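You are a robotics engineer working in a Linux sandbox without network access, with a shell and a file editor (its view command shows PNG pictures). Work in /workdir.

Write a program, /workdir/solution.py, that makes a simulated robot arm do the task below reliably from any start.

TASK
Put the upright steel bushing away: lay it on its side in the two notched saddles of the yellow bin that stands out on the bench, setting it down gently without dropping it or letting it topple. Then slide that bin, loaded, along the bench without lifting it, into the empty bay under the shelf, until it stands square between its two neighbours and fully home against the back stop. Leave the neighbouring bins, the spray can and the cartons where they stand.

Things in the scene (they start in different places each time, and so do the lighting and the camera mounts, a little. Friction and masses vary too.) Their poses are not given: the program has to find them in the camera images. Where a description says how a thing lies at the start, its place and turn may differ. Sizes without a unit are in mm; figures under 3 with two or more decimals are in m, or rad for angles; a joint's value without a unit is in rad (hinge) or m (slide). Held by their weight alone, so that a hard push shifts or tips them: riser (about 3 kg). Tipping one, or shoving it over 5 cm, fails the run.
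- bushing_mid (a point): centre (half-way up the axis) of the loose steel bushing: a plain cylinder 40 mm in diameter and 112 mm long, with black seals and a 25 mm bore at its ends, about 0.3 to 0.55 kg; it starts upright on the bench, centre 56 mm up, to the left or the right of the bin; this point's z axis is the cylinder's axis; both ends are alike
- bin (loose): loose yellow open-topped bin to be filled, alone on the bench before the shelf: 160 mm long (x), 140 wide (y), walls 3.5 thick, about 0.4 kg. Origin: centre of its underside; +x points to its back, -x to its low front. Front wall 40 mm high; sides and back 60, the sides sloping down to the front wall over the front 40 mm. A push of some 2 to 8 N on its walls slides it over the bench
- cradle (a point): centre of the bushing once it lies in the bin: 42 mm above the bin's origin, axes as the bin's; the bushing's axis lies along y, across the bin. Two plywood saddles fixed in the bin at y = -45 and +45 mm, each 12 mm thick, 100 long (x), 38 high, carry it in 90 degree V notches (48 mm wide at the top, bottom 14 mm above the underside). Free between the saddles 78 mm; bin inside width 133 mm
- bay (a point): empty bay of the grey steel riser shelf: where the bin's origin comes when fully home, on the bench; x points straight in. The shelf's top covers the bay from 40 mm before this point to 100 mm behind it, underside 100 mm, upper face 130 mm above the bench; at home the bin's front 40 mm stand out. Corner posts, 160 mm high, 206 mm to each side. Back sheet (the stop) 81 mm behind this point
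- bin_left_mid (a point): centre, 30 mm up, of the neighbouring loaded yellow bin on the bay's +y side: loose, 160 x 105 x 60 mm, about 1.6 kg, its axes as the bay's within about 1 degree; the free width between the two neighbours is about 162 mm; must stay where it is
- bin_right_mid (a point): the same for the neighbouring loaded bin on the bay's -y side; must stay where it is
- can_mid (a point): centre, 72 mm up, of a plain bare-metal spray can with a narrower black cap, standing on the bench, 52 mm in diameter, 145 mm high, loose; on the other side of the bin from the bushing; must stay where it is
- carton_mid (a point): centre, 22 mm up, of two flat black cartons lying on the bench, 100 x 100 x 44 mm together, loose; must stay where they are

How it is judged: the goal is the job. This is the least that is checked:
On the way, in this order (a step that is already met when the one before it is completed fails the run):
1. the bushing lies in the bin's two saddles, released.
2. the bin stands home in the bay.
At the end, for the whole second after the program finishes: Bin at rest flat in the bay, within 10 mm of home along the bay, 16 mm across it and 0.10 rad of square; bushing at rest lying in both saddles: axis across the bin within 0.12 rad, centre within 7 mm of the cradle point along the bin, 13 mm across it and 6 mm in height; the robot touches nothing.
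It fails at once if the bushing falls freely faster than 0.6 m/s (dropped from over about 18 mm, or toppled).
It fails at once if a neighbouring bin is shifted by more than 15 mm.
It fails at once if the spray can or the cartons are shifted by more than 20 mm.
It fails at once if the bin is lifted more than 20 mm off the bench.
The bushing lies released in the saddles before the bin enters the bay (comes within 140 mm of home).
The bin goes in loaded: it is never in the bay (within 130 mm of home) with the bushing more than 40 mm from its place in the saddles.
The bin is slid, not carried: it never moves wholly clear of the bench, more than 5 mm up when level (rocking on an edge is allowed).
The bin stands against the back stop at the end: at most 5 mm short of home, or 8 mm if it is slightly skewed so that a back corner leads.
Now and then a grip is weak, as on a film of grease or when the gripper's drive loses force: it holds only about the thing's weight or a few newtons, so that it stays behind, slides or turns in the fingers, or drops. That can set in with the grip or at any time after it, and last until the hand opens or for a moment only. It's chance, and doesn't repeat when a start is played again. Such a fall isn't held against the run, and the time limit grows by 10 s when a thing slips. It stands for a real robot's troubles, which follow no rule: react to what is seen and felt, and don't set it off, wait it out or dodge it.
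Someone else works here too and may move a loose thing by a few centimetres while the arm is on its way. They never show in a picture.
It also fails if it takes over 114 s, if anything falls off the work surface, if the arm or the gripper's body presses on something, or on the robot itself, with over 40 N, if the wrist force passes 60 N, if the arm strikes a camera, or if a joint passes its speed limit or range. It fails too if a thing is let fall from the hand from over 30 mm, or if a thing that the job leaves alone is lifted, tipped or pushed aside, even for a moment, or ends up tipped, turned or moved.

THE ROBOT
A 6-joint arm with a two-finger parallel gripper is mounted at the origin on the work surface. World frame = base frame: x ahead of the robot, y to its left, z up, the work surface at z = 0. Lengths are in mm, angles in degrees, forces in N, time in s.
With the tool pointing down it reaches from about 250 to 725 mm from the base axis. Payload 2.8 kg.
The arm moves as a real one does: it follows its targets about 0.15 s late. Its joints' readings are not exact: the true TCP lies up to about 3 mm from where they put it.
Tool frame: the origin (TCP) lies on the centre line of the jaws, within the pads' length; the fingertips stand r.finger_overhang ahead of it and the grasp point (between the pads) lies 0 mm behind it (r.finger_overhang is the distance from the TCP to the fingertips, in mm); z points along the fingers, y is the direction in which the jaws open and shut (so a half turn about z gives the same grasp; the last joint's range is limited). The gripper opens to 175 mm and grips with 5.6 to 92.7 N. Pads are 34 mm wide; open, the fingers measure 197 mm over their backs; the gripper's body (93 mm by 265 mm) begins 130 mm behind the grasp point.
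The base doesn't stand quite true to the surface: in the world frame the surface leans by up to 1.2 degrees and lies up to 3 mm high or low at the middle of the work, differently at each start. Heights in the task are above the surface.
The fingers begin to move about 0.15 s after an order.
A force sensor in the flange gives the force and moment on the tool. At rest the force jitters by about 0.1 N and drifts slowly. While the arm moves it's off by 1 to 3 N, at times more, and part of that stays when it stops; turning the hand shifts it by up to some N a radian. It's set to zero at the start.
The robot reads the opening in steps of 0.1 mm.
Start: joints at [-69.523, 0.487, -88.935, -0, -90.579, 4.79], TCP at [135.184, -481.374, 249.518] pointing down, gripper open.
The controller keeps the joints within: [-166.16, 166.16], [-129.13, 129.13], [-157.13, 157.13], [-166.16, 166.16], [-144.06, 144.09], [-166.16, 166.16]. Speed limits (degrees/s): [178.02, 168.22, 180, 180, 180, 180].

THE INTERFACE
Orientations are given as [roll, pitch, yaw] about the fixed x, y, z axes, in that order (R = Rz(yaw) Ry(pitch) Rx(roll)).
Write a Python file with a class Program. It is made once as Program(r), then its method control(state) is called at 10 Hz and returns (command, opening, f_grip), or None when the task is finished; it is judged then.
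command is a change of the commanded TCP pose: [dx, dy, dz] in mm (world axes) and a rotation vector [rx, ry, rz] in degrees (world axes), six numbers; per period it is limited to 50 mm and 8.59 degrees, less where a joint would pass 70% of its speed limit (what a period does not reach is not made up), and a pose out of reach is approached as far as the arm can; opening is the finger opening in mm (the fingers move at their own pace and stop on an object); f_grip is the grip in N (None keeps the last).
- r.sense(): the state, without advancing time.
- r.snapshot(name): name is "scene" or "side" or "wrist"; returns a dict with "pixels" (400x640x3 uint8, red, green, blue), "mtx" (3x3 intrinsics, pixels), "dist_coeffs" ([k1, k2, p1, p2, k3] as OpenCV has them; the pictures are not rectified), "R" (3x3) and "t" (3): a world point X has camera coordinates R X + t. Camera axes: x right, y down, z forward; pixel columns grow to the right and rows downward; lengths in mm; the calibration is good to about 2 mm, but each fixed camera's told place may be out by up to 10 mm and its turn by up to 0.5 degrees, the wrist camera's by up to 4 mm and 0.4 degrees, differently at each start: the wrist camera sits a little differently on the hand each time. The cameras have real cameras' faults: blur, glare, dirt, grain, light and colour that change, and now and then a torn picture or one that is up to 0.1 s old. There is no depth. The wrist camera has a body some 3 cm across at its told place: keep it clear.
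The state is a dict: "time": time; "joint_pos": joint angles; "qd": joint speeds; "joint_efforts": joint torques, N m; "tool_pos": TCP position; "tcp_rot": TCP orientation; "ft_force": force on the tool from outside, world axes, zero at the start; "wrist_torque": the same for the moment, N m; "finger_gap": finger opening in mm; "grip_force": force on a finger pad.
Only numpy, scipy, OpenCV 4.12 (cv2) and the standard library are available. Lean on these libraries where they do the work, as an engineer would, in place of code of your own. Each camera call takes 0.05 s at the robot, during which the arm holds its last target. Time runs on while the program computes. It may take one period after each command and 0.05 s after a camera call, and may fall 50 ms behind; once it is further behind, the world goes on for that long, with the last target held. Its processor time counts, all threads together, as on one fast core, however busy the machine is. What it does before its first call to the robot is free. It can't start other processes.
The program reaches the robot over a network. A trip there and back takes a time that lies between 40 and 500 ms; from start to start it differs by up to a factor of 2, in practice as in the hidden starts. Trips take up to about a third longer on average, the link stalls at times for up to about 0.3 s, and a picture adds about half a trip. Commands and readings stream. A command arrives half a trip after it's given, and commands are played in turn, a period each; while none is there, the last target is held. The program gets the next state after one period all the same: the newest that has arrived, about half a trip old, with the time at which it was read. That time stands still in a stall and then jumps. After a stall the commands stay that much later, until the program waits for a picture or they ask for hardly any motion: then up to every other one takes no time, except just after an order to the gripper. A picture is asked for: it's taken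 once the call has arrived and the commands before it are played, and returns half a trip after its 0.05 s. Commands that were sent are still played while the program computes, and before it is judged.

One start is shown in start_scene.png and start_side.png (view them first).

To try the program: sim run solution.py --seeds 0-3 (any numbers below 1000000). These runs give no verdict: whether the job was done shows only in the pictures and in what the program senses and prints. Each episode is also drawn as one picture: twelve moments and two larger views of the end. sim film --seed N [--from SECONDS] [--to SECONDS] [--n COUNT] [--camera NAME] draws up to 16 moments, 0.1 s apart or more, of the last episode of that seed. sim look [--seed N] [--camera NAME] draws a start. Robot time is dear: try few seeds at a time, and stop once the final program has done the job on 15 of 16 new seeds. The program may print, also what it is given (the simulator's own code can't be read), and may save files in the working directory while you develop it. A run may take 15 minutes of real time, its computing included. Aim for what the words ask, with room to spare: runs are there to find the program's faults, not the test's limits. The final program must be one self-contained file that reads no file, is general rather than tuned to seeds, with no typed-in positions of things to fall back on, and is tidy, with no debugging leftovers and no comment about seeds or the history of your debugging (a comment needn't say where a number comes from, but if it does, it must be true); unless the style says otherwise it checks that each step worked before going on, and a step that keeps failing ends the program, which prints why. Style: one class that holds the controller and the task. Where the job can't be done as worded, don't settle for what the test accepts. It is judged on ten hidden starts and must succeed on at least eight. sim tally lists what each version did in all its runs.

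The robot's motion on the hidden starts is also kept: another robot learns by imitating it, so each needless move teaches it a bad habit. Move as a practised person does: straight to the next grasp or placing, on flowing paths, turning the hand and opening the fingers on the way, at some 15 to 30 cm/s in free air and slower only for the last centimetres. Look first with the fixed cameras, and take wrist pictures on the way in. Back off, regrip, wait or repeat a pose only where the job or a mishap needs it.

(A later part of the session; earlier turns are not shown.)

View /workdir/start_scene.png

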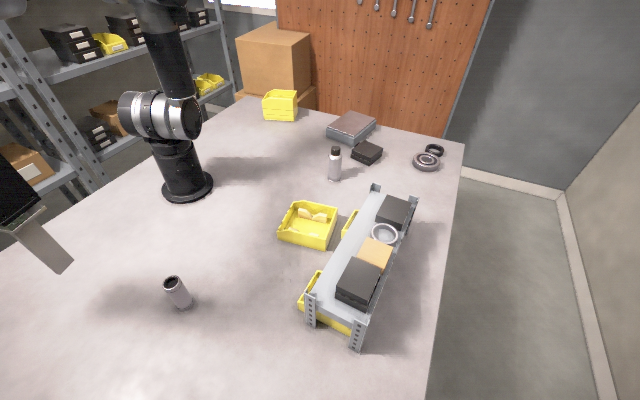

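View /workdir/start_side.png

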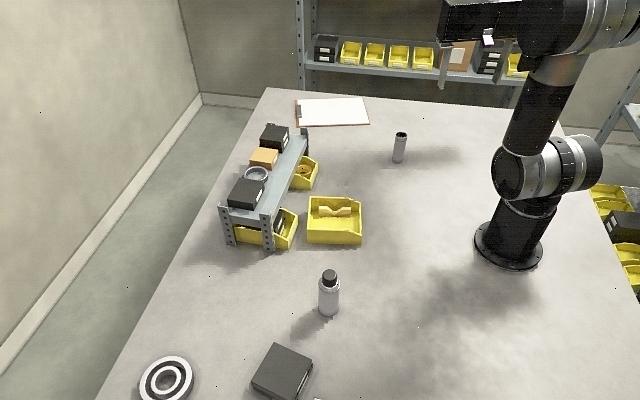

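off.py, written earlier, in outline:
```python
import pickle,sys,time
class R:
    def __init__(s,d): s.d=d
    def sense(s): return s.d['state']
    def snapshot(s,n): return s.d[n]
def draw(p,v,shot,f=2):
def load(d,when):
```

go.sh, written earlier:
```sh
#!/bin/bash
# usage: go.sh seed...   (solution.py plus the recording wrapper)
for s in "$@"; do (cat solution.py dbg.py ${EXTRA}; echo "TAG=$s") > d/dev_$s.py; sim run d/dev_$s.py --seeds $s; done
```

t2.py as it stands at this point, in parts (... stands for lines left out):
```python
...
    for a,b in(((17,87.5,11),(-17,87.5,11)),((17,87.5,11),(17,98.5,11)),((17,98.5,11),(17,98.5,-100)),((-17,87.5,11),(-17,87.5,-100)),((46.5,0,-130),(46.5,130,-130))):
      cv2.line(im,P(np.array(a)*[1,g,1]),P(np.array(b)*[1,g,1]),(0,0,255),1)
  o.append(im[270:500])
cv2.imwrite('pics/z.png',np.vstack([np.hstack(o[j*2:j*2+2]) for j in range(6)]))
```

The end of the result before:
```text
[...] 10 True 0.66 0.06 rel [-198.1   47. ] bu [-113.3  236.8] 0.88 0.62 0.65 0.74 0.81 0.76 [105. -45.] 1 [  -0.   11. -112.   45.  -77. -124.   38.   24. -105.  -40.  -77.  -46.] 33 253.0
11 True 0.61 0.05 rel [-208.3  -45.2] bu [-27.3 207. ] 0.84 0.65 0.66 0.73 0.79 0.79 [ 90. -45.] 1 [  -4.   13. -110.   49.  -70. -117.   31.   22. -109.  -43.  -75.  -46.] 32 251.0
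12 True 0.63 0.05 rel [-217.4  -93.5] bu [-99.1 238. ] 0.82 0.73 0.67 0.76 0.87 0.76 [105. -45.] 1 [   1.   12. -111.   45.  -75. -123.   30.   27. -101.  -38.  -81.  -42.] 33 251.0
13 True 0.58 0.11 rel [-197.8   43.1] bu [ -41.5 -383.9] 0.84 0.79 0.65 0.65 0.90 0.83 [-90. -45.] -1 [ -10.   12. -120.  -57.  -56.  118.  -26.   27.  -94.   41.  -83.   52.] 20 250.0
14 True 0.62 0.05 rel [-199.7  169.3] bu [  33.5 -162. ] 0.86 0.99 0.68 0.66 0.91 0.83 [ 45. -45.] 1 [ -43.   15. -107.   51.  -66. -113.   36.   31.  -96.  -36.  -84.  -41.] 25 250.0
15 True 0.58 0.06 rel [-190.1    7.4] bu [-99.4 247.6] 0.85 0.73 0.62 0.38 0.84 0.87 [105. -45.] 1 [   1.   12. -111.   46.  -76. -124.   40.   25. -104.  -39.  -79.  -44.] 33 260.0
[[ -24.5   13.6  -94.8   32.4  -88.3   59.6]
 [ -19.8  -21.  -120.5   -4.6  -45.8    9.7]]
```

```bash
cd /workdir; cat > show.py <<'E'
from off import *
import sys
s=sys.argv[1]; log,pics=pickle.load(open(f'd/run_{s}.pkl','rb'))
o=[]
for d in pics[2:]:
    p,v=load(d,'after'); im=draw(p,v,d['shot'],1.5)[:(450 if d['name']=='wrist' else 600)]
    if d['name']!='wrist': im=im[130:580]
    cv2.putText(im,'%.1f '%d['state']['time']+' '.join('%s %.2f'%(n,p.match(n,[v])[0]) for n in p.known),(5,440),0,.6,(255,255,255),1); o.append(im)
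    print(d['name'],'%.1f'%d['state']['time'],' '.join(f'{n}{p.pose(n)}' for n in ('bench','wrist','arm')),p.pose('left')[[0,1,3]],p.pose('right')[[0,1,3]])
o=o[int(sys.argv[2]) if len(sys.argv)>2 else 0:][:8]
if len(o)%2:o.append(o[0]*0)
cv2.imwrite('pics/z.png',np.vstack([np.hstack(o[j:j+2]) for j in range(0,len(o),2)]))
E
cat > tr.py <<'E'
import pickle,sys,numpy as np
np.set_printoptions(precision=1,suppress=True,linewidth=220,floatmode='fixed')
log,pics=pickle.load(open(f'd/run_{sys.argv[1]}.pkl','rb'))
a,b=map(float,sys.argv[2:4])
for l in log:
    s=l['st']
    if a<=s['time']<=b: print('%.2f'%s['time'],s['tool_pos'],l['cmd'][:3,3]-s['tool_pos'],'F',s['ft_force'],'M',s['wrist_torque']*10,'%.1f %.1f'%(s['finger_gap'],s['grip_force']),l['w'][-3:-1],'%.2f'%l['cpu'] if l['cpu']>.03 else '')
E
./go.sh 1; python3 show.py 1; python3 tr.py 1 3.5 40
```

View /workdir/pics/z.png

```text
seed 1: ran (29.96 s, 0.98 s of it while the program computed)
  peaks (forces smoothed over 0.04 s; joint_speed as a share of its limit): {'wrist_N': 19.86, 'joint_speed': 0.45}
  printed:
    True [0.1 3.  0.  0.  0.  0. ] [  67.2 -286.7   53.2  -60.   -45.     0. ] -1
    True [ -0.6   0.1   3.5   0.1 -44.4   0. ] [  0.   0.   4.   0. -45.   0.]
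    touch True [ 0.2  0.   1.1  0.  -0.   0. ] [-0.   0.  -2.5  0.   0.   0. ]
    True [ 0.2 -0.1 42.  90.1  0.   0. ]
    True [-179.9   -2.8   -0.    -0.5    0.     0. ]
    True [-54.9  -0.8   0.   -2.1   0.    0. ]
    stop False [-90.1  -0.5  27.4   0.  -17.9  -0. ]
    True [-0.  0.  0. -0.  0.  0.]
seed 1 drawn, picture: /workdir/pics/film_20_1.png
1 run
wrist 4.3 bench[500.    0.   -1.6  -0.    0.4   0.1] wrist[ 0.4 -0.7 -0.3  0.   0.   0. ] arm[ 0.1  0.3 -0.3  0.   0.   0. ] [ -0.2 133.7  -0. ] [   0.2 -133.7   -0. ]
wrist 9.2 bench[500.    0.   -0.5  -0.    0.5   0.1] wrist[ 2.3 -1.6 -0.9 -0.   0.1  0.1] arm[ 0.1  0.2  0.2 -0.  -0.   0. ] [ -0.2 133.6   0. ] [   0.2 -133.6   -0.1]
wrist 15.3 bench[500.    0.   -0.8  -0.    0.6   0. ] wrist[ 2.4 -2.  -0.8  0.   0.1  0.2] arm[-0.3  0.3 -0.   0.   0.  -0. ] [ -0.4 133.7   0. ] [   0.3 -133.7   -0.1]
wrist 18.1 bench[500.    0.   -0.8  -0.    0.6   0. ] wrist[ 2.3 -1.9 -0.8  0.1  0.1  0.2] arm[-0.1 -0.2 -0.2 -0.   0.  -0. ] [ -0.4 133.6  -0. ] [   0.4 -133.6   -0.1]
wrist 21.5 bench[500.    0.   -0.7  -0.    0.6   0. ] wrist[ 2.3 -1.9 -0.8  0.   0.1  0.2] arm[ 0.1 -0.2 -0.3 -0.   0.   0. ] [ -0.5 133.5  -0.1] [   0.5 -133.5   -0. ]
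wrist 28.6 bench[500.    0.   -0.7  -0.    0.6   0. ] wrist[ 2.3 -1.9 -0.8  0.   0.1  0.2] arm[ 0.4  0.  -0.5 -0.   0.  -0. ] [ -0.5 133.5  -0.1] [   0.5 -133.5   -0. ]
3.51 [ 457.3 -278.6  148.4] [ 74.4  48.4 -27.8] F [-1.7  2.7  2.0] M [10.2  5.2 -0.2] 110.0 0.0 ['task:625'] 
3.61 [ 479.2 -264.4  141.2] [ 54.7  35.7 -21.3] F [-0.5  3.0  0.4] M [10.9  5.7  0.0] 110.0 0.0 ['task:625'] 
3.70 [ 496.8 -252.4  134.1] [ 37.6  24.0 -14.4] F [-0.1  3.0  1.0] M [11.4  5.3  0.5] 110.0 0.0 ['task:625'] 
3.81 [ 512.3 -241.0  126.1] [22.1 12.5 -6.3] F [-0.5  3.5  0.7] M [12.5  6.4  0.3] 110.0 0.0 ['task:627'] 
3.91 [ 522.9 -233.9  122.1] [12.2  4.1 -4.0] F [-0.9  3.8  1.0] M [12.4  6.3  0.4] 110.0 0.0 ['task:631', 'move:585'] 0.05
4.42 [ 534.1 -229.2  120.9] [ 3.8 -5.1 -8.7] F [-1.2  3.0  1.5] M [11.8  6.9 -0.4] 110.0 0.0 ['task:631', 'move:585'] 
4.53 [ 534.2 -229.2  120.6] [  8.7 -12.9 -18.7] F [-0.9  3.3  1.3] M [11.9  7.0 -0.3] 110.0 0.0 ['task:631', 'move:585'] 
4.62 [ 534.2 -229.1  120.5] [ 14.3 -22.0 -30.5] F [-1.5  3.0  1.5] M [11.7  7.2 -0.5] 110.0 0.0 ['task:631', 'move:585'] 
4.70 [ 535.0 -228.8  120.0] [ 18.9 -31.0 -41.3] F [-1.3  2.9  1.5] M [11.6  6.8 -0.3] 110.0 0.0 ['task:631', 'move:585'] 
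4.83 [ 538.0 -229.7  117.0] [ 20.6 -37.9 -48.0] F [-1.2  4.6  2.6] M [11.8  7.0  0.1] 110.0 0.0 ['task:631', 'move:585'] 
4.90 [ 540.7 -233.6  112.2] [ 21.9 -40.9 -51.4] F [-1.3  4.4  2.8] M [11.7  6.9 -0.0] 110.0 0.0 ['task:631', 'move:585'] 
5.02 [ 545.5 -243.4  100.0] [ 20.1 -36.4 -45.4] F [-0.9  3.3  2.8] M [11.6  7.1 -0.1] 110.0 0.0 ['task:631', 'move:585'] 
5.12 [ 550.5 -253.4   86.9] [ 16.8 -29.3 -35.8] F [-0.4  3.1  2.1] M [11.8  7.0 -0.1] 110.0 0.0 ['task:631', 'move:585'] 
5.22 [ 554.7 -261.3   76.6] [ 13.0 -22.2 -26.3] F [-0.1  3.5  1.3] M [11.6  6.6  0.1] 110.0 0.0 ['task:631', 'move:585'] 
5.31 [ 557.8 -267.6   68.5] [ 10.0 -15.9 -18.3] F [-1.4  3.5  1.5] M [11.9  7.3 -0.6] 110.0 0.0 ['close:599', 'wait:594'] 
5.42 [ 562.3 -274.2   61.6] [  5.4  -9.4 -11.3] F [-0.6  3.1  1.2] M [11.6  6.7 -0.1] 110.0 0.0 ['close:599', 'wait:594'] 
5.52 [ 565.1 -279.4   55.7] [ 2.6 -4.1 -5.5] F [-0.5  3.2  1.9] M [11.7  7.0 -0.3] 110.0 0.0 ['close:599', 'wait:594'] 
5.62 [ 566.6 -282.7   51.8] [ 1.1 -0.8 -1.5] F [-1.1  3.2  1.3] M [11.8  7.0 -0.5] 110.0 0.0 ['close:599', 'wait:594'] 
5.72 [ 567.4 -283.6   51.0] [ 0.3  0.1 -0.7] F [-1.0  3.3  1.6] M [11.6  7.0 -0.3] 110.0 0.0 ['close:599', 'wait:594'] 
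5.83 [ 568.0 -283.6   51.2] [-0.2  0.1 -1.0] F [-0.8  3.0  1.9] M [11.7  6.9 -0.1] 96.2 0.0 ['close:599', 'wait:594'] 
5.92 [ 568.1 -283.6   51.3] [-0.3  0.1 -1.0] F [-1.1  3.3  1.6] M [11.8  7.0 -0.2] 72.3 0.0 ['close:599', 'wait:594'] 
6.02 [ 568.1 -283.6   51.3] [-0.4  0.1 -1.0] F [-1.0  3.4  1.6] M [11.8  6.9 -0.2] 49.3 0.0 ['close:599', 'wait:594'] 
6.12 [ 568.6 -283.3   51.2] [-0.8 -0.2 -0.6] F [-0.6  3.6  1.8] M [11.4  7.3  0.1] 39.5 44.9 ['task:634', 'travel:591'] 
6.22 [ 568.6 -283.3   51.2] [-0.8 -0.2  1.2] F [-0.6  4.1  3.5] M [9.4 5.9 0.4] 39.5 44.9 ['task:634', 'travel:591'] 
6.33 [ 568.6 -283.3   51.2] [-0.8 -0.2  5.4] F [-1.1  4.6  4.7] M [8.8 5.8 0.3] 39.5 44.9 ['task:634', 'travel:591'] 
6.42 [ 568.6 -283.4   51.2] [-0.8 -0.2 12.2] F [-1.8  4.4  5.2] M [ 7.8  6.6 -0.8] 39.5 44.9 ['task:634', 'travel:591'] 
6.53 [ 568.6 -283.4   51.2] [-0.7 -0.2 21.5] F [-0.8  4.4  4.4] M [9.4 5.5 0.7] 39.5 44.9 ['task:634', 'travel:591'] 
6.62 [ 568.6 -283.4   51.2] [-0.7 -0.2 32.1] F [-0.1  4.4  2.1] M [12.5  5.8  1.5] 39.5 44.9 ['task:634', 'travel:591'] 
6.68 [ 568.3 -283.5   51.2] [-0.4  0.4 43.0] F [0.3 3.5 0.8] M [13.1  5.1  1.8] 39.5 44.9 ['task:634', 'travel:591'] 
6.82 [ 565.6 -284.4   54.0] [ 1.9  4.1 50.9] F [-1.1  3.7 -6.0] M [21.7 13.3 -0.7] 39.5 44.9 ['task:634', 'travel:591'] 
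6.92 [ 565.8 -285.6   62.8] [ 0.6 12.3 52.1] F [-1.3  3.3 -4.7] M [20.8 12.4 -0.7] 39.5 44.9 ['task:634', 'travel:591'] 
7.03 [ 566.8 -285.5   73.5] [-2.7 24.8 50.7] F [-0.9  3.2 -4.1] M [20.5 12.0 -0.3] 39.5 44.9 ['task:634', 'travel:591'] 
7.12 [ 567.4 -285.1   83.6] [-6.3 42.4 48.8] F [-1.4  4.0 -3.7] M [20.5 12.0 -0.3] 39.5 44.9 ['task:634', 'travel:591'] 
7.19 [ 567.1 -284.6   91.6] [-9.9 63.6 47.3] F [-1.1  3.1 -4.5] M [20.5 12.1 -0.4] 39.5 44.9 ['task:634', 'travel:591'] 
7.32 [ 565.8 -281.6  104.6] [-12.8  83.8  38.9] F [-1.4  1.8 -4.3] M [19.7 12.0 -1.0] 39.5 44.9 ['task:634', 'travel:591'] 
7.40 [ 564.4 -276.5  113.1] [-15.5 102.3  33.1] F [-1.0  1.7 -4.6] M [19.1 11.4 -0.9] 39.5 44.9 ['task:634', 'travel:591'] 
7.53 [ 561.6 -262.3  125.7] [-17.0 111.8  21.5] F [-1.4  1.0 -4.7] M [17.4  9.8 -0.8] 39.5 44.9 ['task:634', 'travel:591'] 
7.62 [ 559.6 -245.0  136.2] [-19.1 118.1  11.4] F [-1.4 -0.0 -3.5] M [13.7  8.5 -1.3] 39.5 44.9 ['task:634', 'travel:591'] 
7.72 [ 557.6 -223.8  142.6] [-21.3 120.5   4.8] F [ 0.3  1.6 -2.7] M [14.0  6.0  0.1] 39.5 44.9 ['task:634', 'travel:591'] 
7.83 [ 553.7 -197.7  147.2] [-21.7 118.1  -0.8] F [-0.7  2.5 -2.2] M [11.0  4.4 -0.1] 39.5 44.9 ['task:634', 'travel:591'] 
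7.92 [ 549.9 -175.6  149.1] [-22.2 119.6  -5.7] F [-0.6  0.1 -3.2] M [ 8.1  3.0 -0.0] 39.5 44.9 ['task:634', 'travel:591'] 
8.03 [ 544.9 -147.6  150.0] [-21.4 115.2 -12.4] F [-0.6  1.2 -4.4] M [4.0 1.5 0.0] 39.5 44.9 ['task:634', 'travel:591'] 
8.12 [ 541.0 -125.7  150.0] [-21.5 115.9 -20.4] F [ 1.1 -0.1 -4.9] M [0.6 0.4 0.0] 39.5 44.9 ['task:634', 'travel:591'] 
8.21 [ 537.4 -105.9  149.6] [-21.6 115.7 -28.7] F [ 0.3  0.5 -6.1] M [-2.6 -0.7  0.1] 39.5 44.9 ['task:634', 'travel:591'] 
8.32 [532.6 -78.3 148.0] [-19.3 102.6 -34.1] F [-0.5 -0.4 -5.4] M [-7.0 -1.2  0.1] 39.5 44.9 ['task:634', 'travel:591'] 
8.43 [528.5 -54.9 144.7] [-16.8  87.7 -35.2] F [-1.3 -1.0 -7.7] M [-10.8   0.7   0.8] 39.5 44.9 ['task:634', 'travel:591'] 
8.53 [526.1 -32.2 140.4] [-15.0  68.7 -32.7] F [ 0.0 -1.5 -6.3] M [-13.9  -1.9  -0.0] 39.5 44.9 ['task:634', 'travel:591'] 
8.62 [522.0 -10.7 132.6] [-11.1  48.1 -25.4] F [-0.0 -0.7 -7.0] M [-17.5  -0.9   0.3] 39.5 44.9 ['task:634', 'travel:591'] 
8.71 [518.4   4.9 125.5] [ -7.6  32.4 -18.3] F [-0.6 -1.6 -8.6] M [-20.1  -0.5   0.5] 39.5 44.9 ['task:635'] 
8.80 [514.7  18.7 119.0] [ -3.9  18.7 -13.3] F [-1.0 -1.6 -9.2] M [-22.0   0.2   0.8] 39.5 44.9 ['task:638', 'move:585'] 0.11
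9.43 [511.2  37.0 108.5] [-0.4  0.7 -8.2] F [-1.1 -1.3 -8.3] M [-24.2   0.2   0.4] 39.5 44.9 ['task:638', 'move:585'] 
9.53 [511.1  37.0 108.2] [ -0.3   1.2 -17.4] F [-0.9 -1.6 -8.2] M [-24.3   0.3   0.5] 39.5 44.9 ['task:638', 'move:585'] 
9.62 [511.0  37.0 108.0] [ -0.4   1.6 -28.2] F [-0.8 -1.5 -7.7] M [-24.2   0.2   0.5] 39.5 44.9 ['task:638', 'move:585'] 
9.72 [511.1  36.9 107.2] [ -0.6   1.8 -38.4] F [-0.7 -1.5 -7.4] M [-23.4   0.3   0.7] 39.5 44.9 ['task:638', 'move:585'] 
9.84 [511.3  36.8 103.5] [ -0.8   2.0 -45.4] F [-0.8 -1.5 -7.9] M [-24.4   0.3   0.4] 39.5 44.9 ['task:638', 'move:585'] 
9.92 [511.3  36.7 100.1] [ -0.9   2.1 -50.6] F [-1.3 -1.2 -7.1] M [-23.1   0.5   0.5] 39.5 44.9 ['task:638', 'move:585'] 
10.03 [511.7  36.7  90.7] [ -1.4   2.1 -45.8] F [-0.5 -1.7 -7.3] M [-23.8   0.4   0.3] 39.5 44.9 ['task:638', 'move:585'] 
10.12 [511.3  37.5  80.9] [ -1.0   1.3 -37.1] F [-0.6 -1.2 -7.3] M [-23.9   0.6   0.4] 39.5 44.9 ['task:638', 'move:585'] 
10.23 [510.8  38.2  68.7] [ -0.5   0.6 -25.1] F [-0.9 -1.3 -7.2] M [-24.0   0.5   0.5] 39.5 44.9 ['task:640', 'move:585'] 
10.33 [510.4  38.3  58.2] [ -0.0   0.5 -14.8] F [-0.5 -1.5 -8.6] M [-24.4   0.4   0.4] 39.5 44.9 ['task:640', 'move:585'] 
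10.43 [509.9  38.2  50.0] [ 0.4  0.6 -7.1] F [-0.9 -1.1 -8.2] M [-24.7   0.4   0.5] 39.5 44.9 ['task:640', 'move:585'] 
10.53 [509.7  38.1  45.5] [ 0.6  0.7 -3.2] F [-1.0 -1.2 -9.2] M [-24.7   0.5   0.4] 39.5 44.9 ['task:640', 'move:585'] 
10.63 [509.9  38.0  44.3] [ 0.4  0.8 -2.6] F [-0.8 -1.3 -8.6] M [-24.4   0.3   0.4] 39.5 44.9 ['task:640', 'move:585'] 
10.72 [510.3  38.1  44.3] [ 0.1  0.7 -3.2] F [-1.1 -1.3 -8.1] M [-23.9   0.3   0.3] 39.5 44.9 ['task:640', 'move:585'] 
10.82 [510.6  38.2  44.3] [-0.3  0.6 -3.8] F [-1.0 -1.2 -8.0] M [-23.9   0.2   0.4] 39.5 44.9 ['task:640', 'move:585'] 
10.93 [510.6  38.3  43.7] [-0.3  0.5 -3.8] F [-0.9 -1.4 -8.1] M [-23.9   0.4   0.3] 39.5 44.9 ['task:640', 'move:585'] 
11.01 [510.5  38.4  43.1] [-0.2  0.5 -3.9] F [-1.0 -1.4 -8.2] M [-23.9   0.3   0.4] 39.5 44.9 ['task:640', 'move:585'] 
11.13 [510.4  38.4  42.3] [-0.1  0.4 -3.6] F [-0.9 -1.2 -8.1] M [-24.0   0.4   0.4] 39.5 44.9 ['task:640', 'move:585'] 
11.23 [510.4  38.5  41.6] [-0.1  0.3 -3.6] F [-1.0 -1.5 -8.0] M [-24.1   0.4   0.5] 39.5 44.9 ['task:640', 'move:585'] 
11.32 [510.4  38.5  41.1] [-0.1  0.3 -3.6] F [-0.7 -1.4 -8.1] M [-24.1   0.3   0.4] 39.5 44.9 ['task:640', 'move:585'] 
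11.39 [510.5  38.5  40.8] [-0.2  0.3 -3.9] F [ 0.0 -1.4 -7.3] M [-22.2  -0.6  -0.8] 39.5 44.9 ['task:640', 'move:585'] 
11.53 [510.6  38.7  40.2] [-0.3  0.1 -3.9] F [-0.5 -1.6 -5.2] M [-18.9  -0.1  -0.8] 39.5 44.9 ['task:640', 'move:585'] 
11.63 [510.5  38.8  39.9] [-0.2 -0.0 -3.6] F [-1.5 -2.6 -0.5] M [-11.3   1.3   0.6] 39.5 44.9 ['let_go:605', 'wait:594'] 
11.72 [510.5  39.0  39.8] [-0.2 -0.2 -3.5] F [-1.6 -4.5  4.3] M [-4.7  1.3  0.7] 39.5 44.9 ['let_go:605', 'wait:594'] 
11.83 [510.5  39.3  39.7] [-0.3 -0.5 -3.4] F [-1.9 -5.8 10.0] M [3.0 1.7 1.6] 39.5 44.9 ['let_go:605', 'wait:594'] 
11.92 [510.6  39.5  39.7] [-0.3 -0.7 -3.4] F [-2.2 -6.4 13.5] M [8.3 1.9 2.0] 39.5 44.9 ['let_go:605', 'wait:594'] 
12.03 [510.7  39.8  39.7] [-0.4 -1.0 -3.4] F [-2.0 -7.3 16.7] M [13.0  2.4  2.5] 39.5 44.9 ['let_go:605', 'wait:594'] 
12.13 [511.4  39.3  38.2] [-1.1 -0.5 -1.3] F [-0.5 -1.4 -2.7] M [-14.1  -0.3  -0.1] 53.3 0.0 ['task:646', 'travel:591'] 
12.23 [511.0  39.4  37.6] [-0.7 -0.6  1.7] F [-1.0 -1.1 -2.8] M [-14.2   0.2   0.2] 66.1 0.0 ['task:646', 'travel:591'] 
12.33 [510.8  39.3  37.4] [-0.5 -0.5  7.5] F [-0.7 -1.6 -2.7] M [-14.1   0.1   0.3] 67.8 0.0 ['task:646', 'travel:591'] 
12.39 [510.7  39.1  37.2] [-0.2 -0.3 17.0] F [-0.6 -1.5 -2.9] M [-14.1   0.2   0.3] 67.9 0.0 ['task:646', 'travel:591'] 
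12.53 [510.5  38.9  37.1] [-0.0 -0.1 29.4] F [-0.9 -1.3 -2.5] M [-14.2   0.1   0.2] 68.0 0.0 ['task:646', 'travel:591'] 
12.62 [510.3  38.7  37.0] [-0.2 -0.0 42.2] F [-0.8 -1.0 -2.5] M [-14.1   0.0   0.3] 68.0 0.0 ['task:646', 'travel:591'] 
12.73 [510.4  38.4  38.0] [-1.3  0.2 51.8] F [-0.7 -1.6 -3.4] M [-15.0  -0.2  -0.1] 68.0 0.0 ['task:646', 'travel:591'] 
12.82 [509.4  38.8  43.4] [-2.3 -0.2 53.7] F [-0.7 -1.2 -3.8] M [-14.5  -0.0   0.3] 68.0 0.0 ['task:646', 'travel:591'] 
12.93 [508.9  38.9  53.2] [-4.6 -0.3 47.9] F [-0.6 -1.2 -3.6] M [-14.5   0.3   0.5] 68.0 0.0 ['task:646', 'travel:591'] 
13.03 [509.7  38.3  67.1] [-8.8  0.2 35.8] F [-1.1 -1.3 -3.0] M [-14.2   0.0   0.3] 68.0 0.0 ['task:646', 'travel:591'] 
13.13 [509.8  37.8  80.0] [-12.5   0.6  23.9] F [-0.7 -1.0 -2.3] M [-14.0  -0.2   0.3] 68.0 0.0 ['task:646', 'travel:591'] 
13.22 [508.9  37.5  89.6] [-15.3   0.9  15.0] F [-0.0 -1.7 -3.0] M [-13.5  -0.4   0.4] 68.0 0.0 ['task:646', 'travel:591'] 
13.32 [507.0  37.4  96.8] [-17.1   0.9   8.4] F [ 0.1 -1.3 -3.2] M [-13.1  -1.2   0.3] 68.0 0.0 ['task:646', 'travel:591'] 
13.43 [504.1  37.5 101.2] [-17.9   0.8   4.7] F [-0.0 -1.4 -2.6] M [-12.0  -2.3   0.2] 68.0 0.0 ['task:646', 'travel:591'] 
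13.52 [501.4  37.7 102.8] [-18.9   0.5   3.8] F [ 0.9 -1.2 -2.7] M [-11.0  -3.2   0.1] 68.0 0.0 ['task:646', 'travel:591'] 
13.64 [496.6  38.2 104.1] [-17.8  -0.1   3.2] F [ 2.1 -0.7 -2.6] M [-9.1 -4.6 -0.0] 68.0 0.0 ['task:646', 'travel:591'] 
13.72 [493.0  38.5 105.9] [-17.9  -0.4   2.1] F [ 1.3 -0.3 -2.4] M [-7.7 -3.9  0.4] 68.0 0.0 ['task:646', 'travel:591'] 
13.83 [490.1  38.5 107.5] [-18.7  -0.5   1.2] F [ 2.6 -0.0 -2.0] M [-6.0 -4.6  0.2] 68.0 0.0 ['task:646', 'travel:591'] 
13.93 [486.3  38.5 108.2] [-18.6  -0.6   1.2] F [ 2.1  1.0 -1.1] M [-4.5 -4.2  0.3] 68.0 0.0 ['task:646', 'travel:591'] 
14.03 [482.6  38.5 109.0] [-18.6  -0.7   1.1] F [ 2.3  1.1 -0.9] M [-3.2 -3.7  0.3] 68.0 0.0 ['task:646', 'travel:591'] 
14.12 [479.5  38.5 109.6] [-19.1  -0.7   1.1] F [ 2.7  1.7 -0.7] M [-2.1 -3.3  0.4] 68.0 0.0 ['task:646', 'travel:591'] 
14.22 [475.8  38.5 110.5] [-18.5  -0.8   0.9] F [ 2.3  1.9 -0.1] M [-0.9 -2.3  0.4] 68.0 0.0 ['task:646', 'travel:591'] 
14.33 [471.5  38.5 111.4] [-16.4  -0.8   0.4] F [1.9 2.5 0.4] M [-0.1 -0.9  0.5] 68.0 0.0 ['task:646', 'travel:591'] 
14.43 [467.8  38.5 112.3] [-14.1  -0.8  -0.2] F [ 1.8  3.6 -0.2] M [0.7 0.5 0.6] 68.0 0.0 ['task:646', 'travel:591'] 
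14.53 [464.0  38.5 113.1] [-10.9  -0.8  -0.9] F [1.5 4.1 0.1] M [1.1 1.8 0.6] 68.0 0.0 ['task:646', 'travel:591'] 
14.63 [460.3  38.6 114.0] [-7.3 -0.9 -1.8] F [1.2 4.2 0.6] M [0.9 3.5 0.7] 68.0 0.0 ['task:646', 'travel:591'] 
14.72 [457.4  38.6 114.8] [-4.4 -0.9 -2.6] F [0.3 4.0 0.7] M [0.7 4.8 0.8] 68.0 0.0 ['task:648'] 
14.83 [455.0  38.4 115.7] [-2.0 -0.7 -5.0] F [0.4 3.8 0.7] M [-0.2  5.8  0.8] 68.0 0.0 ['task:650', 'move:585'] 0.10
15.46 [453.1  37.3 112.7] [-0.2  0.3 -7.5] F [0.6 4.1 1.2] M [-0.1  6.0  0.8] 137.1 0.0 ['task:650', 'move:585'] 
15.53 [453.0  37.3 112.5] [ -0.2   0.3 -16.8] F [0.5 4.3 0.9] M [0.1 6.1 0.8] 156.1 0.0 ['task:650', 'move:585'] 
15.64 [453.0  37.3 112.6] [ -0.3   0.3 -27.9] F [0.3 4.2 0.9] M [-0.1  6.0  0.6] 172.8 0.0 ['task:650', 'move:585'] 
15.77 [453.2  37.3 112.2] [ -0.6   0.2 -38.5] F [0.5 4.6 0.9] M [-0.0  6.0  0.8] 174.8 0.0 ['task:650', 'move:585'] 
15.86 [453.6  37.5 110.9] [ -1.2  -0.1 -48.2] F [-0.2  4.3  1.6] M [-0.1  6.0  0.7] 174.9 0.0 ['task:650', 'move:585'] 
15.96 [454.1  37.8 106.2] [ -1.8  -0.5 -54.5] F [0.2 4.2 2.7] M [-0.1  5.6  0.7] 174.9 0.0 ['task:650', 'move:585'] 
16.07 [453.4  38.0  95.4] [ -1.2  -0.7 -54.4] F [-0.0  3.9  0.9] M [-0.1  5.9  0.7] 174.9 0.0 ['task:650', 'move:585'] 
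16.17 [452.5  38.1  83.6] [ -0.4  -0.9 -51.2] F [0.2 5.2 1.4] M [0.1 6.1 0.9] 174.9 0.0 ['task:650', 'move:585'] 
16.24 [452.2  37.7  75.4] [ -0.1  -0.5 -47.6] F [0.1 5.0 1.1] M [-0.1  6.1  0.8] 174.9 0.0 ['task:650', 'move:585'] 
16.36 [452.4  37.4  63.3] [ -0.4  -0.2 -36.6] F [0.1 4.4 1.3] M [-0.0  5.9  0.6] 174.9 0.0 ['task:650', 'move:585'] 
16.48 [452.3  37.2  50.6] [ -0.3   0.0 -24.0] F [-0.2  4.3  0.6] M [-0.2  6.0  0.6] 174.9 0.0 ['close:599', 'wait:594'] 
16.54 [452.1  37.1  43.6] [ -0.1   0.1 -17.0] F [-0.1  4.1  1.0] M [-0.1  6.1  0.7] 174.9 0.0 ['close:599', 'wait:594'] 
16.66 [451.7  36.9  33.6] [ 0.4  0.3 -7.0] F [0.0 4.1 0.7] M [-0.1  6.3  0.7] 174.9 0.0 ['close:599', 'wait:594'] 
16.77 [451.6  36.8  28.6] [ 0.5  0.4 -2.0] F [0.3 4.1 0.5] M [-0.0  6.3  0.8] 174.9 0.0 ['close:599', 'wait:594'] 
16.86 [452.0  36.9  27.6] [ 0.1  0.3 -0.9] F [0.3 4.4 0.8] M [-0.0  6.0  0.7] 174.9 0.0 ['close:599', 'wait:594'] 
16.97 [452.4  37.0  27.6] [-0.3  0.3 -1.0] F [0.3 4.1 1.2] M [-0.2  5.9  0.6] 161.1 0.0 ['close:599', 'wait:594'] 
17.04 [452.4  37.0  27.6] [-0.4  0.2 -1.0] F [0.0 4.0 1.1] M [-0.2  5.9  0.7] 143.4 0.0 ['close:599', 'wait:594'] 
17.17 [452.4  36.9  27.6] [ 0.4  1.1 -1.0] F [-1.2  4.8  3.1] M [0.4 7.6 1.2] 140.0 22.0 ['task:652', 'move:585'] 
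17.27 [452.4  36.9  27.6] [ 2.6  3.3 -1.0] F [-1.3  5.2  3.4] M [0.3 7.6 1.2] 140.0 22.0 ['task:652', 'move:585'] 
17.37 [452.4  36.9  27.6] [ 4.7  5.4 -1.0] F [-1.0  5.1  4.3] M [0.7 6.8 1.2] 140.0 22.0 ['task:652', 'move:585'] 
17.45 [452.4  36.9  27.6] [ 5.5  6.3 -1.0] F [-1.4  5.5  5.3] M [0.8 6.5 1.2] 140.0 22.0 ['task:652', 'move:585'] 
17.57 [452.8  36.8  27.6] [ 5.1  6.4 -1.0] F [-1.9  4.5 11.0] M [12.6  3.9  0.6] 140.0 22.0 ['task:654'] 
17.67 [454.2  37.4  27.7] [ 5.1  6.2 -1.1] F [ 0.6  1.5 13.7] M [ 6.6 -2.1 -3.2] 140.0 22.0 ['task:657', 'move:585'] 0.09
18.27 [459.1  41.6  27.7] [ 5.5  3.4 -1.1] F [ 1.6  1.2 13.8] M [ 6.5 -4.0 -3.7] 140.0 22.0 ['task:657', 'move:585'] 
18.35 [459.1  41.6  27.7] [14.8  5.0 -1.2] F [ 1.7  1.1 13.9] M [ 6.5 -3.8 -3.6] 140.0 22.0 ['task:657', 'move:585'] 
18.43 [459.1  41.6  27.7] [25.6  6.3 -1.4] F [ 1.4  1.0 13.7] M [ 6.5 -3.8 -3.7] 140.0 22.0 ['task:657', 'move:585'] 
18.55 [459.3  41.7  27.6] [36.4  7.2 -1.5] F [-3.0  1.1 17.5] M [ 9.0  4.5 -0.8] 140.0 22.0 ['task:657', 'move:585'] 
18.65 [460.7  42.4  27.6] [45.9  7.5 -1.5] F [-5.2  2.3 17.9] M [12.7  7.3  1.1] 140.0 22.0 ['task:657', 'move:585'] 
18.76 [466.4  44.0  27.5] [51.2  6.9 -1.5] F [-5.3  3.4 15.7] M [14.1  8.3  2.4] 140.0 22.0 ['task:657', 'move:585'] 
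18.86 [475.3  45.6  27.3] [53.2  6.4 -1.5] F [-5.1  4.1 15.8] M [15.3  7.6  3.1] 140.0 22.0 ['task:657', 'move:585'] 
18.95 [484.8  46.7  26.9] [54.7  6.2 -1.2] F [-4.9  4.3 15.8] M [16.7  7.4  3.4] 140.0 22.0 ['task:657', 'move:585'] 
19.05 [495.7  47.8  26.7] [54.7  6.1 -1.1] F [-4.6  4.6 14.7] M [15.8  6.8  3.4] 140.0 22.0 ['task:657', 'move:585'] 
19.17 [508.4  49.0  26.5] [53.0  6.0 -1.0] F [-4.9  3.6 14.6] M [15.3  6.5  3.3] 140.0 22.0 ['task:657', 'move:585'] 
19.27 [519.2  49.9  26.2] [52.1  5.9 -0.9] F [-4.0  4.0 13.5] M [15.2  6.3  3.3] 140.0 22.0 ['task:657', 'move:585'] 
19.34 [527.3  50.6  26.1] [50.6  5.8 -0.8] F [-4.3  4.4 12.7] M [14.5  6.5  3.2] 140.0 22.0 ['task:657', 'move:585'] 
19.47 [540.9  51.9  25.8] [39.7  4.8 -0.6] F [-4.3  4.0 12.0] M [13.7  6.5  3.0] 140.0 22.0 ['task:657', 'move:585'] 
19.55 [549.9  52.7  25.6] [31.1  4.0 -0.4] F [-3.8  4.2 11.4] M [13.1  6.5  3.0] 140.0 22.0 ['task:657', 'move:585'] 
19.67 [562.3  53.8  25.4] [18.7  2.9 -0.1] F [-4.2  4.1 11.1] M [13.0  5.8  2.8] 140.0 22.0 ['let_go:605', 'wait:594'] 
19.77 [571.3  54.6  25.2] [9.7 2.1 0.1] F [-2.6  4.0 11.5] M [13.6  5.0  3.1] 140.0 22.0 ['let_go:605', 'wait:594'] 
19.87 [577.1  55.1  25.1] [3.9 1.6 0.2] F [-3.0  4.2 12.3] M [14.0  5.7  3.1] 140.0 22.0 ['let_go:605', 'wait:594'] 
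19.96 [579.5  55.3  25.0] [1.5 1.4 0.2] F [-3.6  4.5 12.3] M [13.7  6.5  3.1] 140.0 22.0 ['let_go:605', 'wait:594'] 
20.07 [580.3  55.4  25.0] [0.7 1.3 0.2] F [-4.0  4.1 10.9] M [12.4  7.5  2.8] 140.0 22.0 ['let_go:605', 'wait:594'] 
20.16 [580.1  55.4  24.5] [-0.6  1.1  0.8] F [-0.6  4.6  0.3] M [-0.9  6.6  0.6] 152.4 0.0 ['task:660', 'move:585'] 
20.24 [580.0  55.5  24.3] [-6.0  0.3  1.0] F [-0.5  4.3  0.4] M [-0.8  6.3  0.7] 157.1 0.0 ['task:660', 'move:585'] 
20.36 [580.7  55.9  25.0] [-16.1  -1.4   0.4] F [-0.4  4.7  0.6] M [-0.7  5.9  0.7] 157.9 0.0 ['task:660', 'move:585'] 
20.46 [581.3  56.2  25.5] [-27.5  -3.1  -0.0] F [0.2 4.5 0.6] M [-0.6  5.9  0.6] 157.9 0.0 ['task:660', 'move:585'] 
20.56 [581.3  56.3  25.5] [-38.3  -4.7  -0.0] F [-0.0  4.1  0.7] M [-0.6  5.9  0.8] 158.1 0.0 ['task:660', 'move:585'] 
20.66 [579.9  56.0  25.5] [-45.8  -5.6   0.1] F [1.1 4.1 1.0] M [-0.4  4.8  0.8] 158.1 0.0 ['task:660', 'move:585'] 
20.76 [573.4  54.8  25.0] [-44.3  -5.1   0.6] F [1.0 4.3 0.6] M [-0.7  5.4  0.8] 158.1 0.0 ['task:660', 'move:585'] 
20.84 [565.4  53.3  25.2] [-37.6  -3.7   0.5] F [1.0 4.3 0.8] M [-0.7  5.8  0.8] 158.1 0.0 ['task:660', 'move:585'] 
20.97 [552.2  51.6  26.0] [-24.4  -2.0  -0.4] F [0.3 4.2 0.8] M [-0.7  6.3  0.6] 158.1 0.0 ['task:662'] 
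21.06 [543.4  50.7  26.6] [-14.7  -1.0  -1.0] F [0.2 4.1 1.2] M [-0.9  6.2  0.6] 158.1 0.0 ['task:664', 'move:585'] 
21.59 [528.1  49.3  26.3] [ 4.1  0.7 -0.7] F [0.7 4.5 1.1] M [-0.9  5.9  0.7] 114.0 0.0 ['task:664', 'move:585'] 
21.68 [528.0  49.3  26.2] [10.2  1.3 -0.7] F [0.5 4.6 1.1] M [-0.7  5.9  0.8] 98.8 0.0 ['task:664', 'move:585'] 
21.78 [527.9  49.3  26.1] [17.3  1.9 -0.7] F [0.5 4.6 0.9] M [-0.7  6.1  0.9] 95.3 0.0 ['task:664', 'move:585'] 
21.89 [527.9  49.3  26.1] [24.2  2.6 -0.8] F [0.4 4.5 1.3] M [-0.6  6.0  0.8] 95.1 0.0 ['task:664', 'move:585'] 
21.99 [529.3  49.5  26.2] [29.8  3.0 -0.9] F [-0.4  4.2  0.9] M [-0.7  6.6  0.8] 95.0 0.0 ['task:664', 'move:585'] 
22.08 [533.2  50.3  26.5] [32.9  2.8 -1.3] F [0.2 4.5 1.0] M [-0.7  5.9  0.8] 95.0 0.0 ['task:664', 'move:585'] 
22.19 [538.5  51.3  26.1] [34.5  2.5 -1.1] F [-2.5  4.5  2.8] M [-0.2 13.1  3.2] 95.0 2.0 ['task:664', 'move:585'] 
22.27 [543.6  51.8  25.8] [35.6  2.6 -0.9] F [-2.4  4.4  3.5] M [-0.2 10.8  1.3] 95.0 1.3 ['task:664', 'move:585'] 
22.37 [550.0  51.8  25.7] [32.8  2.9 -0.8] F [-2.8  4.7  3.0] M [ 0.0 10.0  1.3] 95.0 1.2 ['task:664', 'move:585'] 
22.49 [558.7  52.1  25.5] [25.2  2.7 -0.6] F [-2.6  4.0  3.7] M [-0.8  9.7  0.9] 95.0 1.1 ['task:664', 'move:585'] 
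22.58 [565.2  52.6  25.4] [18.8  2.3 -0.5] F [-1.9  4.7  2.8] M [-1.3 10.1  0.9] 95.0 1.1 ['task:664', 'move:585'] 
22.70 [573.3  53.3  25.3] [10.8  1.5 -0.4] F [-1.9  3.7  1.4] M [-1.4 10.1  0.9] 95.0 0.9 ['task:667', 'move:585'] 
22.75 [576.4  53.6  25.2] [ 8.0  1.3 -0.3] F [-1.1  4.1  1.3] M [-1.5  9.6  0.7] 95.0 0.9 ['task:667', 'move:585'] 
22.87 [581.5  54.1  25.1] [ 3.4  0.8 -0.2] F [-1.1  4.4  1.4] M [-1.8  9.5  0.7] 95.0 0.8 ['task:667', 'move:585'] 
22.98 [583.4  54.3  25.1] [ 2.1  0.6 -0.2] F [-1.6  4.3  0.8] M [-1.8 10.5  0.6] 95.0 0.8 ['task:667', 'move:585'] 
23.07 [583.7  54.4  25.3] [ 2.4  0.6 -0.4] F [-2.0  4.7 -0.0] M [-1.7 11.3  0.4] 95.0 0.8 ['task:667', 'move:585'] 
23.19 [584.0  54.5  25.5] [ 2.7  0.6 -0.6] F [-1.9  4.4 -0.4] M [-1.4 11.7  0.5] 95.0 0.8 ['task:667', 'move:585'] 
23.29 [584.5  54.6  25.6] [ 2.8  0.5 -0.7] F [-1.6  4.2 -0.3] M [-1.4 11.6  0.5] 95.0 0.8 ['task:667', 'move:585'] 
23.39 [585.0  54.7  25.6] [ 2.8  0.5 -0.7] F [-1.8  4.0 -0.4] M [-1.5 11.6  0.4] 95.0 0.8 ['task:667', 'move:585'] 
23.46 [585.5  54.8  25.6] [ 3.0  0.5 -0.7] F [-1.9  4.5 -0.3] M [-0.9 11.6  0.9] 95.0 0.8 ['task:667', 'move:585'] 
23.59 [586.4  54.8  25.5] [ 2.7  0.5 -0.7] F [-1.9  4.7 -0.2] M [-0.8 11.7  1.1] 95.0 0.8 ['task:667', 'move:585'] 
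23.69 [587.0  54.8  25.5] [ 2.7  0.6 -0.7] F [-1.6  4.5 -0.6] M [-0.9 11.6  0.9] 95.0 0.8 ['task:667', 'move:585'] 
23.79 [587.6  54.8  25.5] [ 2.6  0.6 -0.7] F [-1.7  4.3 -0.3] M [-1.1 11.5  0.8] 95.0 0.8 ['task:667', 'move:585'] 
23.88 [588.2  54.9  25.5] [ 2.6  0.6 -0.7] F [-1.7  4.4 -0.6] M [-1.1 11.8  0.8] 95.0 0.8 ['task:667', 'move:585'] 
23.99 [588.9  55.0  25.5] [ 2.5  0.5 -0.7] F [-1.7  4.7 -0.8] M [-1.3 11.8  0.7] 95.0 0.8 ['task:667', 'move:585'] 
24.10 [589.6  55.0  25.6] [ 2.4  0.5 -0.7] F [-2.1  3.9 -0.7] M [-1.2 11.8  0.6] 95.0 0.8 ['task:667', 'move:585'] 
24.19 [590.2  55.1  25.6] [ 2.4  0.5 -0.8] F [-1.9  4.3 -0.4] M [-1.1 11.7  0.8] 95.0 0.8 ['task:667', 'move:585'] 
24.29 [590.8  55.2  25.6] [ 2.4  0.5 -0.8] F [-1.9  4.2 -0.5] M [-1.1 11.7  0.7] 95.0 0.8 ['task:667', 'move:585'] 
24.39 [591.4  55.2  25.6] [ 2.4  0.5 -0.8] F [-2.1  4.4 -0.4] M [-1.1 11.5  0.9] 95.0 0.8 ['task:667', 'move:585'] 
24.48 [591.8  55.2  25.6] [ 2.6  0.5 -0.8] F [-1.8  4.5 -0.2] M [-1.0 11.4  0.8] 95.0 0.8 ['task:667', 'move:585'] 
24.57 [592.3  55.3  25.5] [ 2.8  0.6 -0.8] F [-2.1  4.4 -0.0] M [-1.0 11.5  0.9] 95.0 0.9 ['task:667', 'move:585'] 
24.68 [592.8  55.3  25.5] [ 2.8  0.6 -0.8] F [-1.9  4.5  0.1] M [-1.0 11.2  0.8] 95.0 0.9 ['task:667', 'move:585'] 
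24.78 [593.4  55.4  25.5] [ 2.8  0.6 -0.7] F [-2.0  4.8  0.2] M [-1.0 11.2  0.8] 95.0 0.9 ['task:667', 'move:585'] 
24.89 [594.1  55.4  25.5] [ 2.8  0.6 -0.7] F [-2.0  4.2  0.7] M [-1.0 11.0  0.8] 95.0 0.9 ['task:667', 'move:585'] 
24.98 [594.5  55.5  25.5] [ 2.9  0.6 -0.7] F [-1.9  4.2  0.3] M [-1.1 11.0  0.8] 95.0 0.9 ['task:667', 'move:585'] 
25.09 [595.2  55.5  25.4] [ 2.8  0.6 -0.7] F [-1.5  4.2  1.0] M [-1.1 10.9  0.8] 95.0 0.9 ['task:667', 'move:585'] 
25.19 [595.8  55.6  25.4] [ 2.8  0.6 -0.7] F [-1.7  4.2  1.0] M [-0.9 10.8  0.8] 95.0 0.9 ['task:667', 'move:585'] 
25.29 [596.4  55.6  25.4] [ 2.8  0.6 -0.7] F [-1.8  4.5  1.2] M [-0.9 10.7  0.9] 95.0 0.9 ['task:667', 'move:585'] 
25.39 [597.0  55.7  25.4] [ 2.8  0.6 -0.7] F [-2.4  4.4  1.1] M [-1.0 10.9  0.8] 95.0 0.9 ['task:667', 'move:585'] 
25.49 [597.6  55.7  25.4] [ 2.8  0.6 -0.7] F [-2.0  4.3  0.8] M [-1.0 10.8  0.6] 95.0 1.0 ['task:667', 'move:585'] 
25.58 [598.0  55.8  25.3] [ 3.0  0.6 -0.6] F [-3.5  4.5  2.1] M [-0.8 13.5  0.9] 95.0 1.7 ['task:667', 'move:585'] 
25.69 [598.2  55.8  25.2] [ 3.4  0.6 -0.5] F [-6.7  4.9  5.5] M [ 0.1 19.2  1.1] 95.0 3.4 ['task:667', 'move:585'] 
25.78 [598.4  55.9  25.2] [ 3.8  0.6 -0.5] F [-8.1  5.0  6.9] M [ 0.2 21.2  0.5] 95.0 4.0 ['task:667', 'move:585'] 
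25.90 [599.1  55.9  25.2] [ 3.7  0.6 -0.5] F [-8.2  4.7  6.8] M [-1.0 21.2  0.1] 95.0 4.1 ['task:667', 'move:585'] 
25.99 [599.6  55.9  25.2] [ 3.8  0.7 -0.5] F [-8.1  4.1  7.0] M [-1.5 21.3  0.2] 95.0 4.1 ['task:667', 'move:585'] 
26.09 [600.2  55.9  25.2] [ 3.8  0.7 -0.5] F [-8.0  3.7  6.9] M [-1.7 21.4  0.2] 95.0 4.1 ['task:667', 'move:585'] 
26.15 [600.5  56.0  25.2] [ 4.1  0.7 -0.5] F [-8.4  3.9  6.5] M [-1.8 21.3  0.3] 95.0 4.1 ['task:667', 'move:585'] 
26.29 [601.4  56.0  25.2] [ 3.8  0.8 -0.5] F [-8.1  3.8  6.6] M [-1.9 21.4  0.3] 95.0 4.1 ['task:667', 'move:585'] 
26.38 [601.9  56.0  25.1] [ 3.9  0.8 -0.5] F [-8.3  3.9  6.8] M [-1.9 21.4  0.5] 95.0 4.1 ['task:667', 'move:585'] 
26.48 [602.5  56.1  25.1] [ 3.9  0.8 -0.5] F [-8.2  3.8  6.7] M [-1.8 21.5  0.5] 95.0 4.1 ['task:667', 'move:585'] 
26.59 [603.1  56.1  25.1] [ 3.8  0.8 -0.5] F [-8.4  3.9  6.5] M [-1.8 21.4  0.5] 95.0 4.1 ['task:667', 'move:585'] 
26.69 [603.7  56.1  25.1] [ 3.8  0.8 -0.5] F [-8.5  3.7  7.1] M [-1.7 21.2  0.6] 95.0 4.1 ['task:667', 'move:585'] 
26.77 [604.2  56.2  25.1] [ 3.6  0.8 -0.5] F [-8.3  3.6  6.7] M [-1.6 21.3  0.6] 95.0 4.1 ['task:667', 'move:585'] 
26.80 [604.4  56.2  25.1] [ 3.5  0.8 -0.5] F [-8.4  3.4  6.9] M [-1.6 21.5  0.8] 95.0 4.1 ['task:667', 'move:585'] 
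26.98 [605.5  56.3  25.1] [1.2 0.6 0.5] F [-8.3  3.9  6.5] M [-1.5 21.6  0.8] 95.0 4.1 ['task:669', 'move:585'] 
27.07 [606.0  56.3  25.1] [-3.5  0.2  4.1] F [-8.0  3.8  6.5] M [-2.2 21.3  0.7] 95.0 4.1 ['task:669', 'move:585'] 
27.19 [606.6  56.4  25.1] [-11.3  -0.6  10.2] F [-8.0  3.6  6.6] M [-2.1 21.2  0.7] 95.0 4.0 ['task:669', 'move:585'] 
27.28 [606.8  56.4  25.0] [-19.9  -1.4  17.3] F [-8.2  3.3  6.4] M [-2.0 21.2  0.7] 95.0 4.0 ['task:669', 'move:585'] 
27.40 [606.9  56.4  25.1] [-28.4  -2.1  24.3] F [-6.7  3.8  5.9] M [-1.6 18.4  0.8] 95.0 3.4 ['task:669', 'move:585'] 
27.48 [606.7  56.4  25.6] [-36.6  -2.9  30.9] F [-1.0  4.2 -1.1] M [-0.9  9.9  0.8] 95.0 0.5 ['task:669', 'move:585'] 
27.58 [603.9  55.8  28.9] [-41.2  -3.0  33.8] F [1.0 5.0 0.3] M [-0.6  5.1  1.0] 95.0 0.0 ['task:669', 'move:585'] 
27.68 [596.6  54.4  34.8] [-38.6  -2.0  31.8] F [0.7 4.2 0.9] M [-0.6  5.9  0.8] 95.0 0.0 ['task:669', 'move:585'] 
27.75 [591.2  53.5  39.9] [-34.9  -1.2  28.2] F [0.1 4.7 0.6] M [-0.8  6.1  0.8] 95.0 0.0 ['task:669', 'move:585'] 
27.89 [579.8  52.3  50.8] [-23.7  -0.1  17.4] F [0.6 4.7 0.3] M [-0.8  6.1  0.8] 95.0 0.0 ['task:669', 'move:585'] 
27.99 [571.7  51.7  57.8] [-15.6   0.6  10.4] F [0.6 4.7 0.7] M [-0.7  6.3  0.8] 95.0 0.0 ['task:671'] 
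28.09 [564.7  51.3  63.9] [-8.5  1.0  4.3] F [0.6 4.6 1.3] M [-0.7  6.3  0.8] 95.0 0.0 []
```

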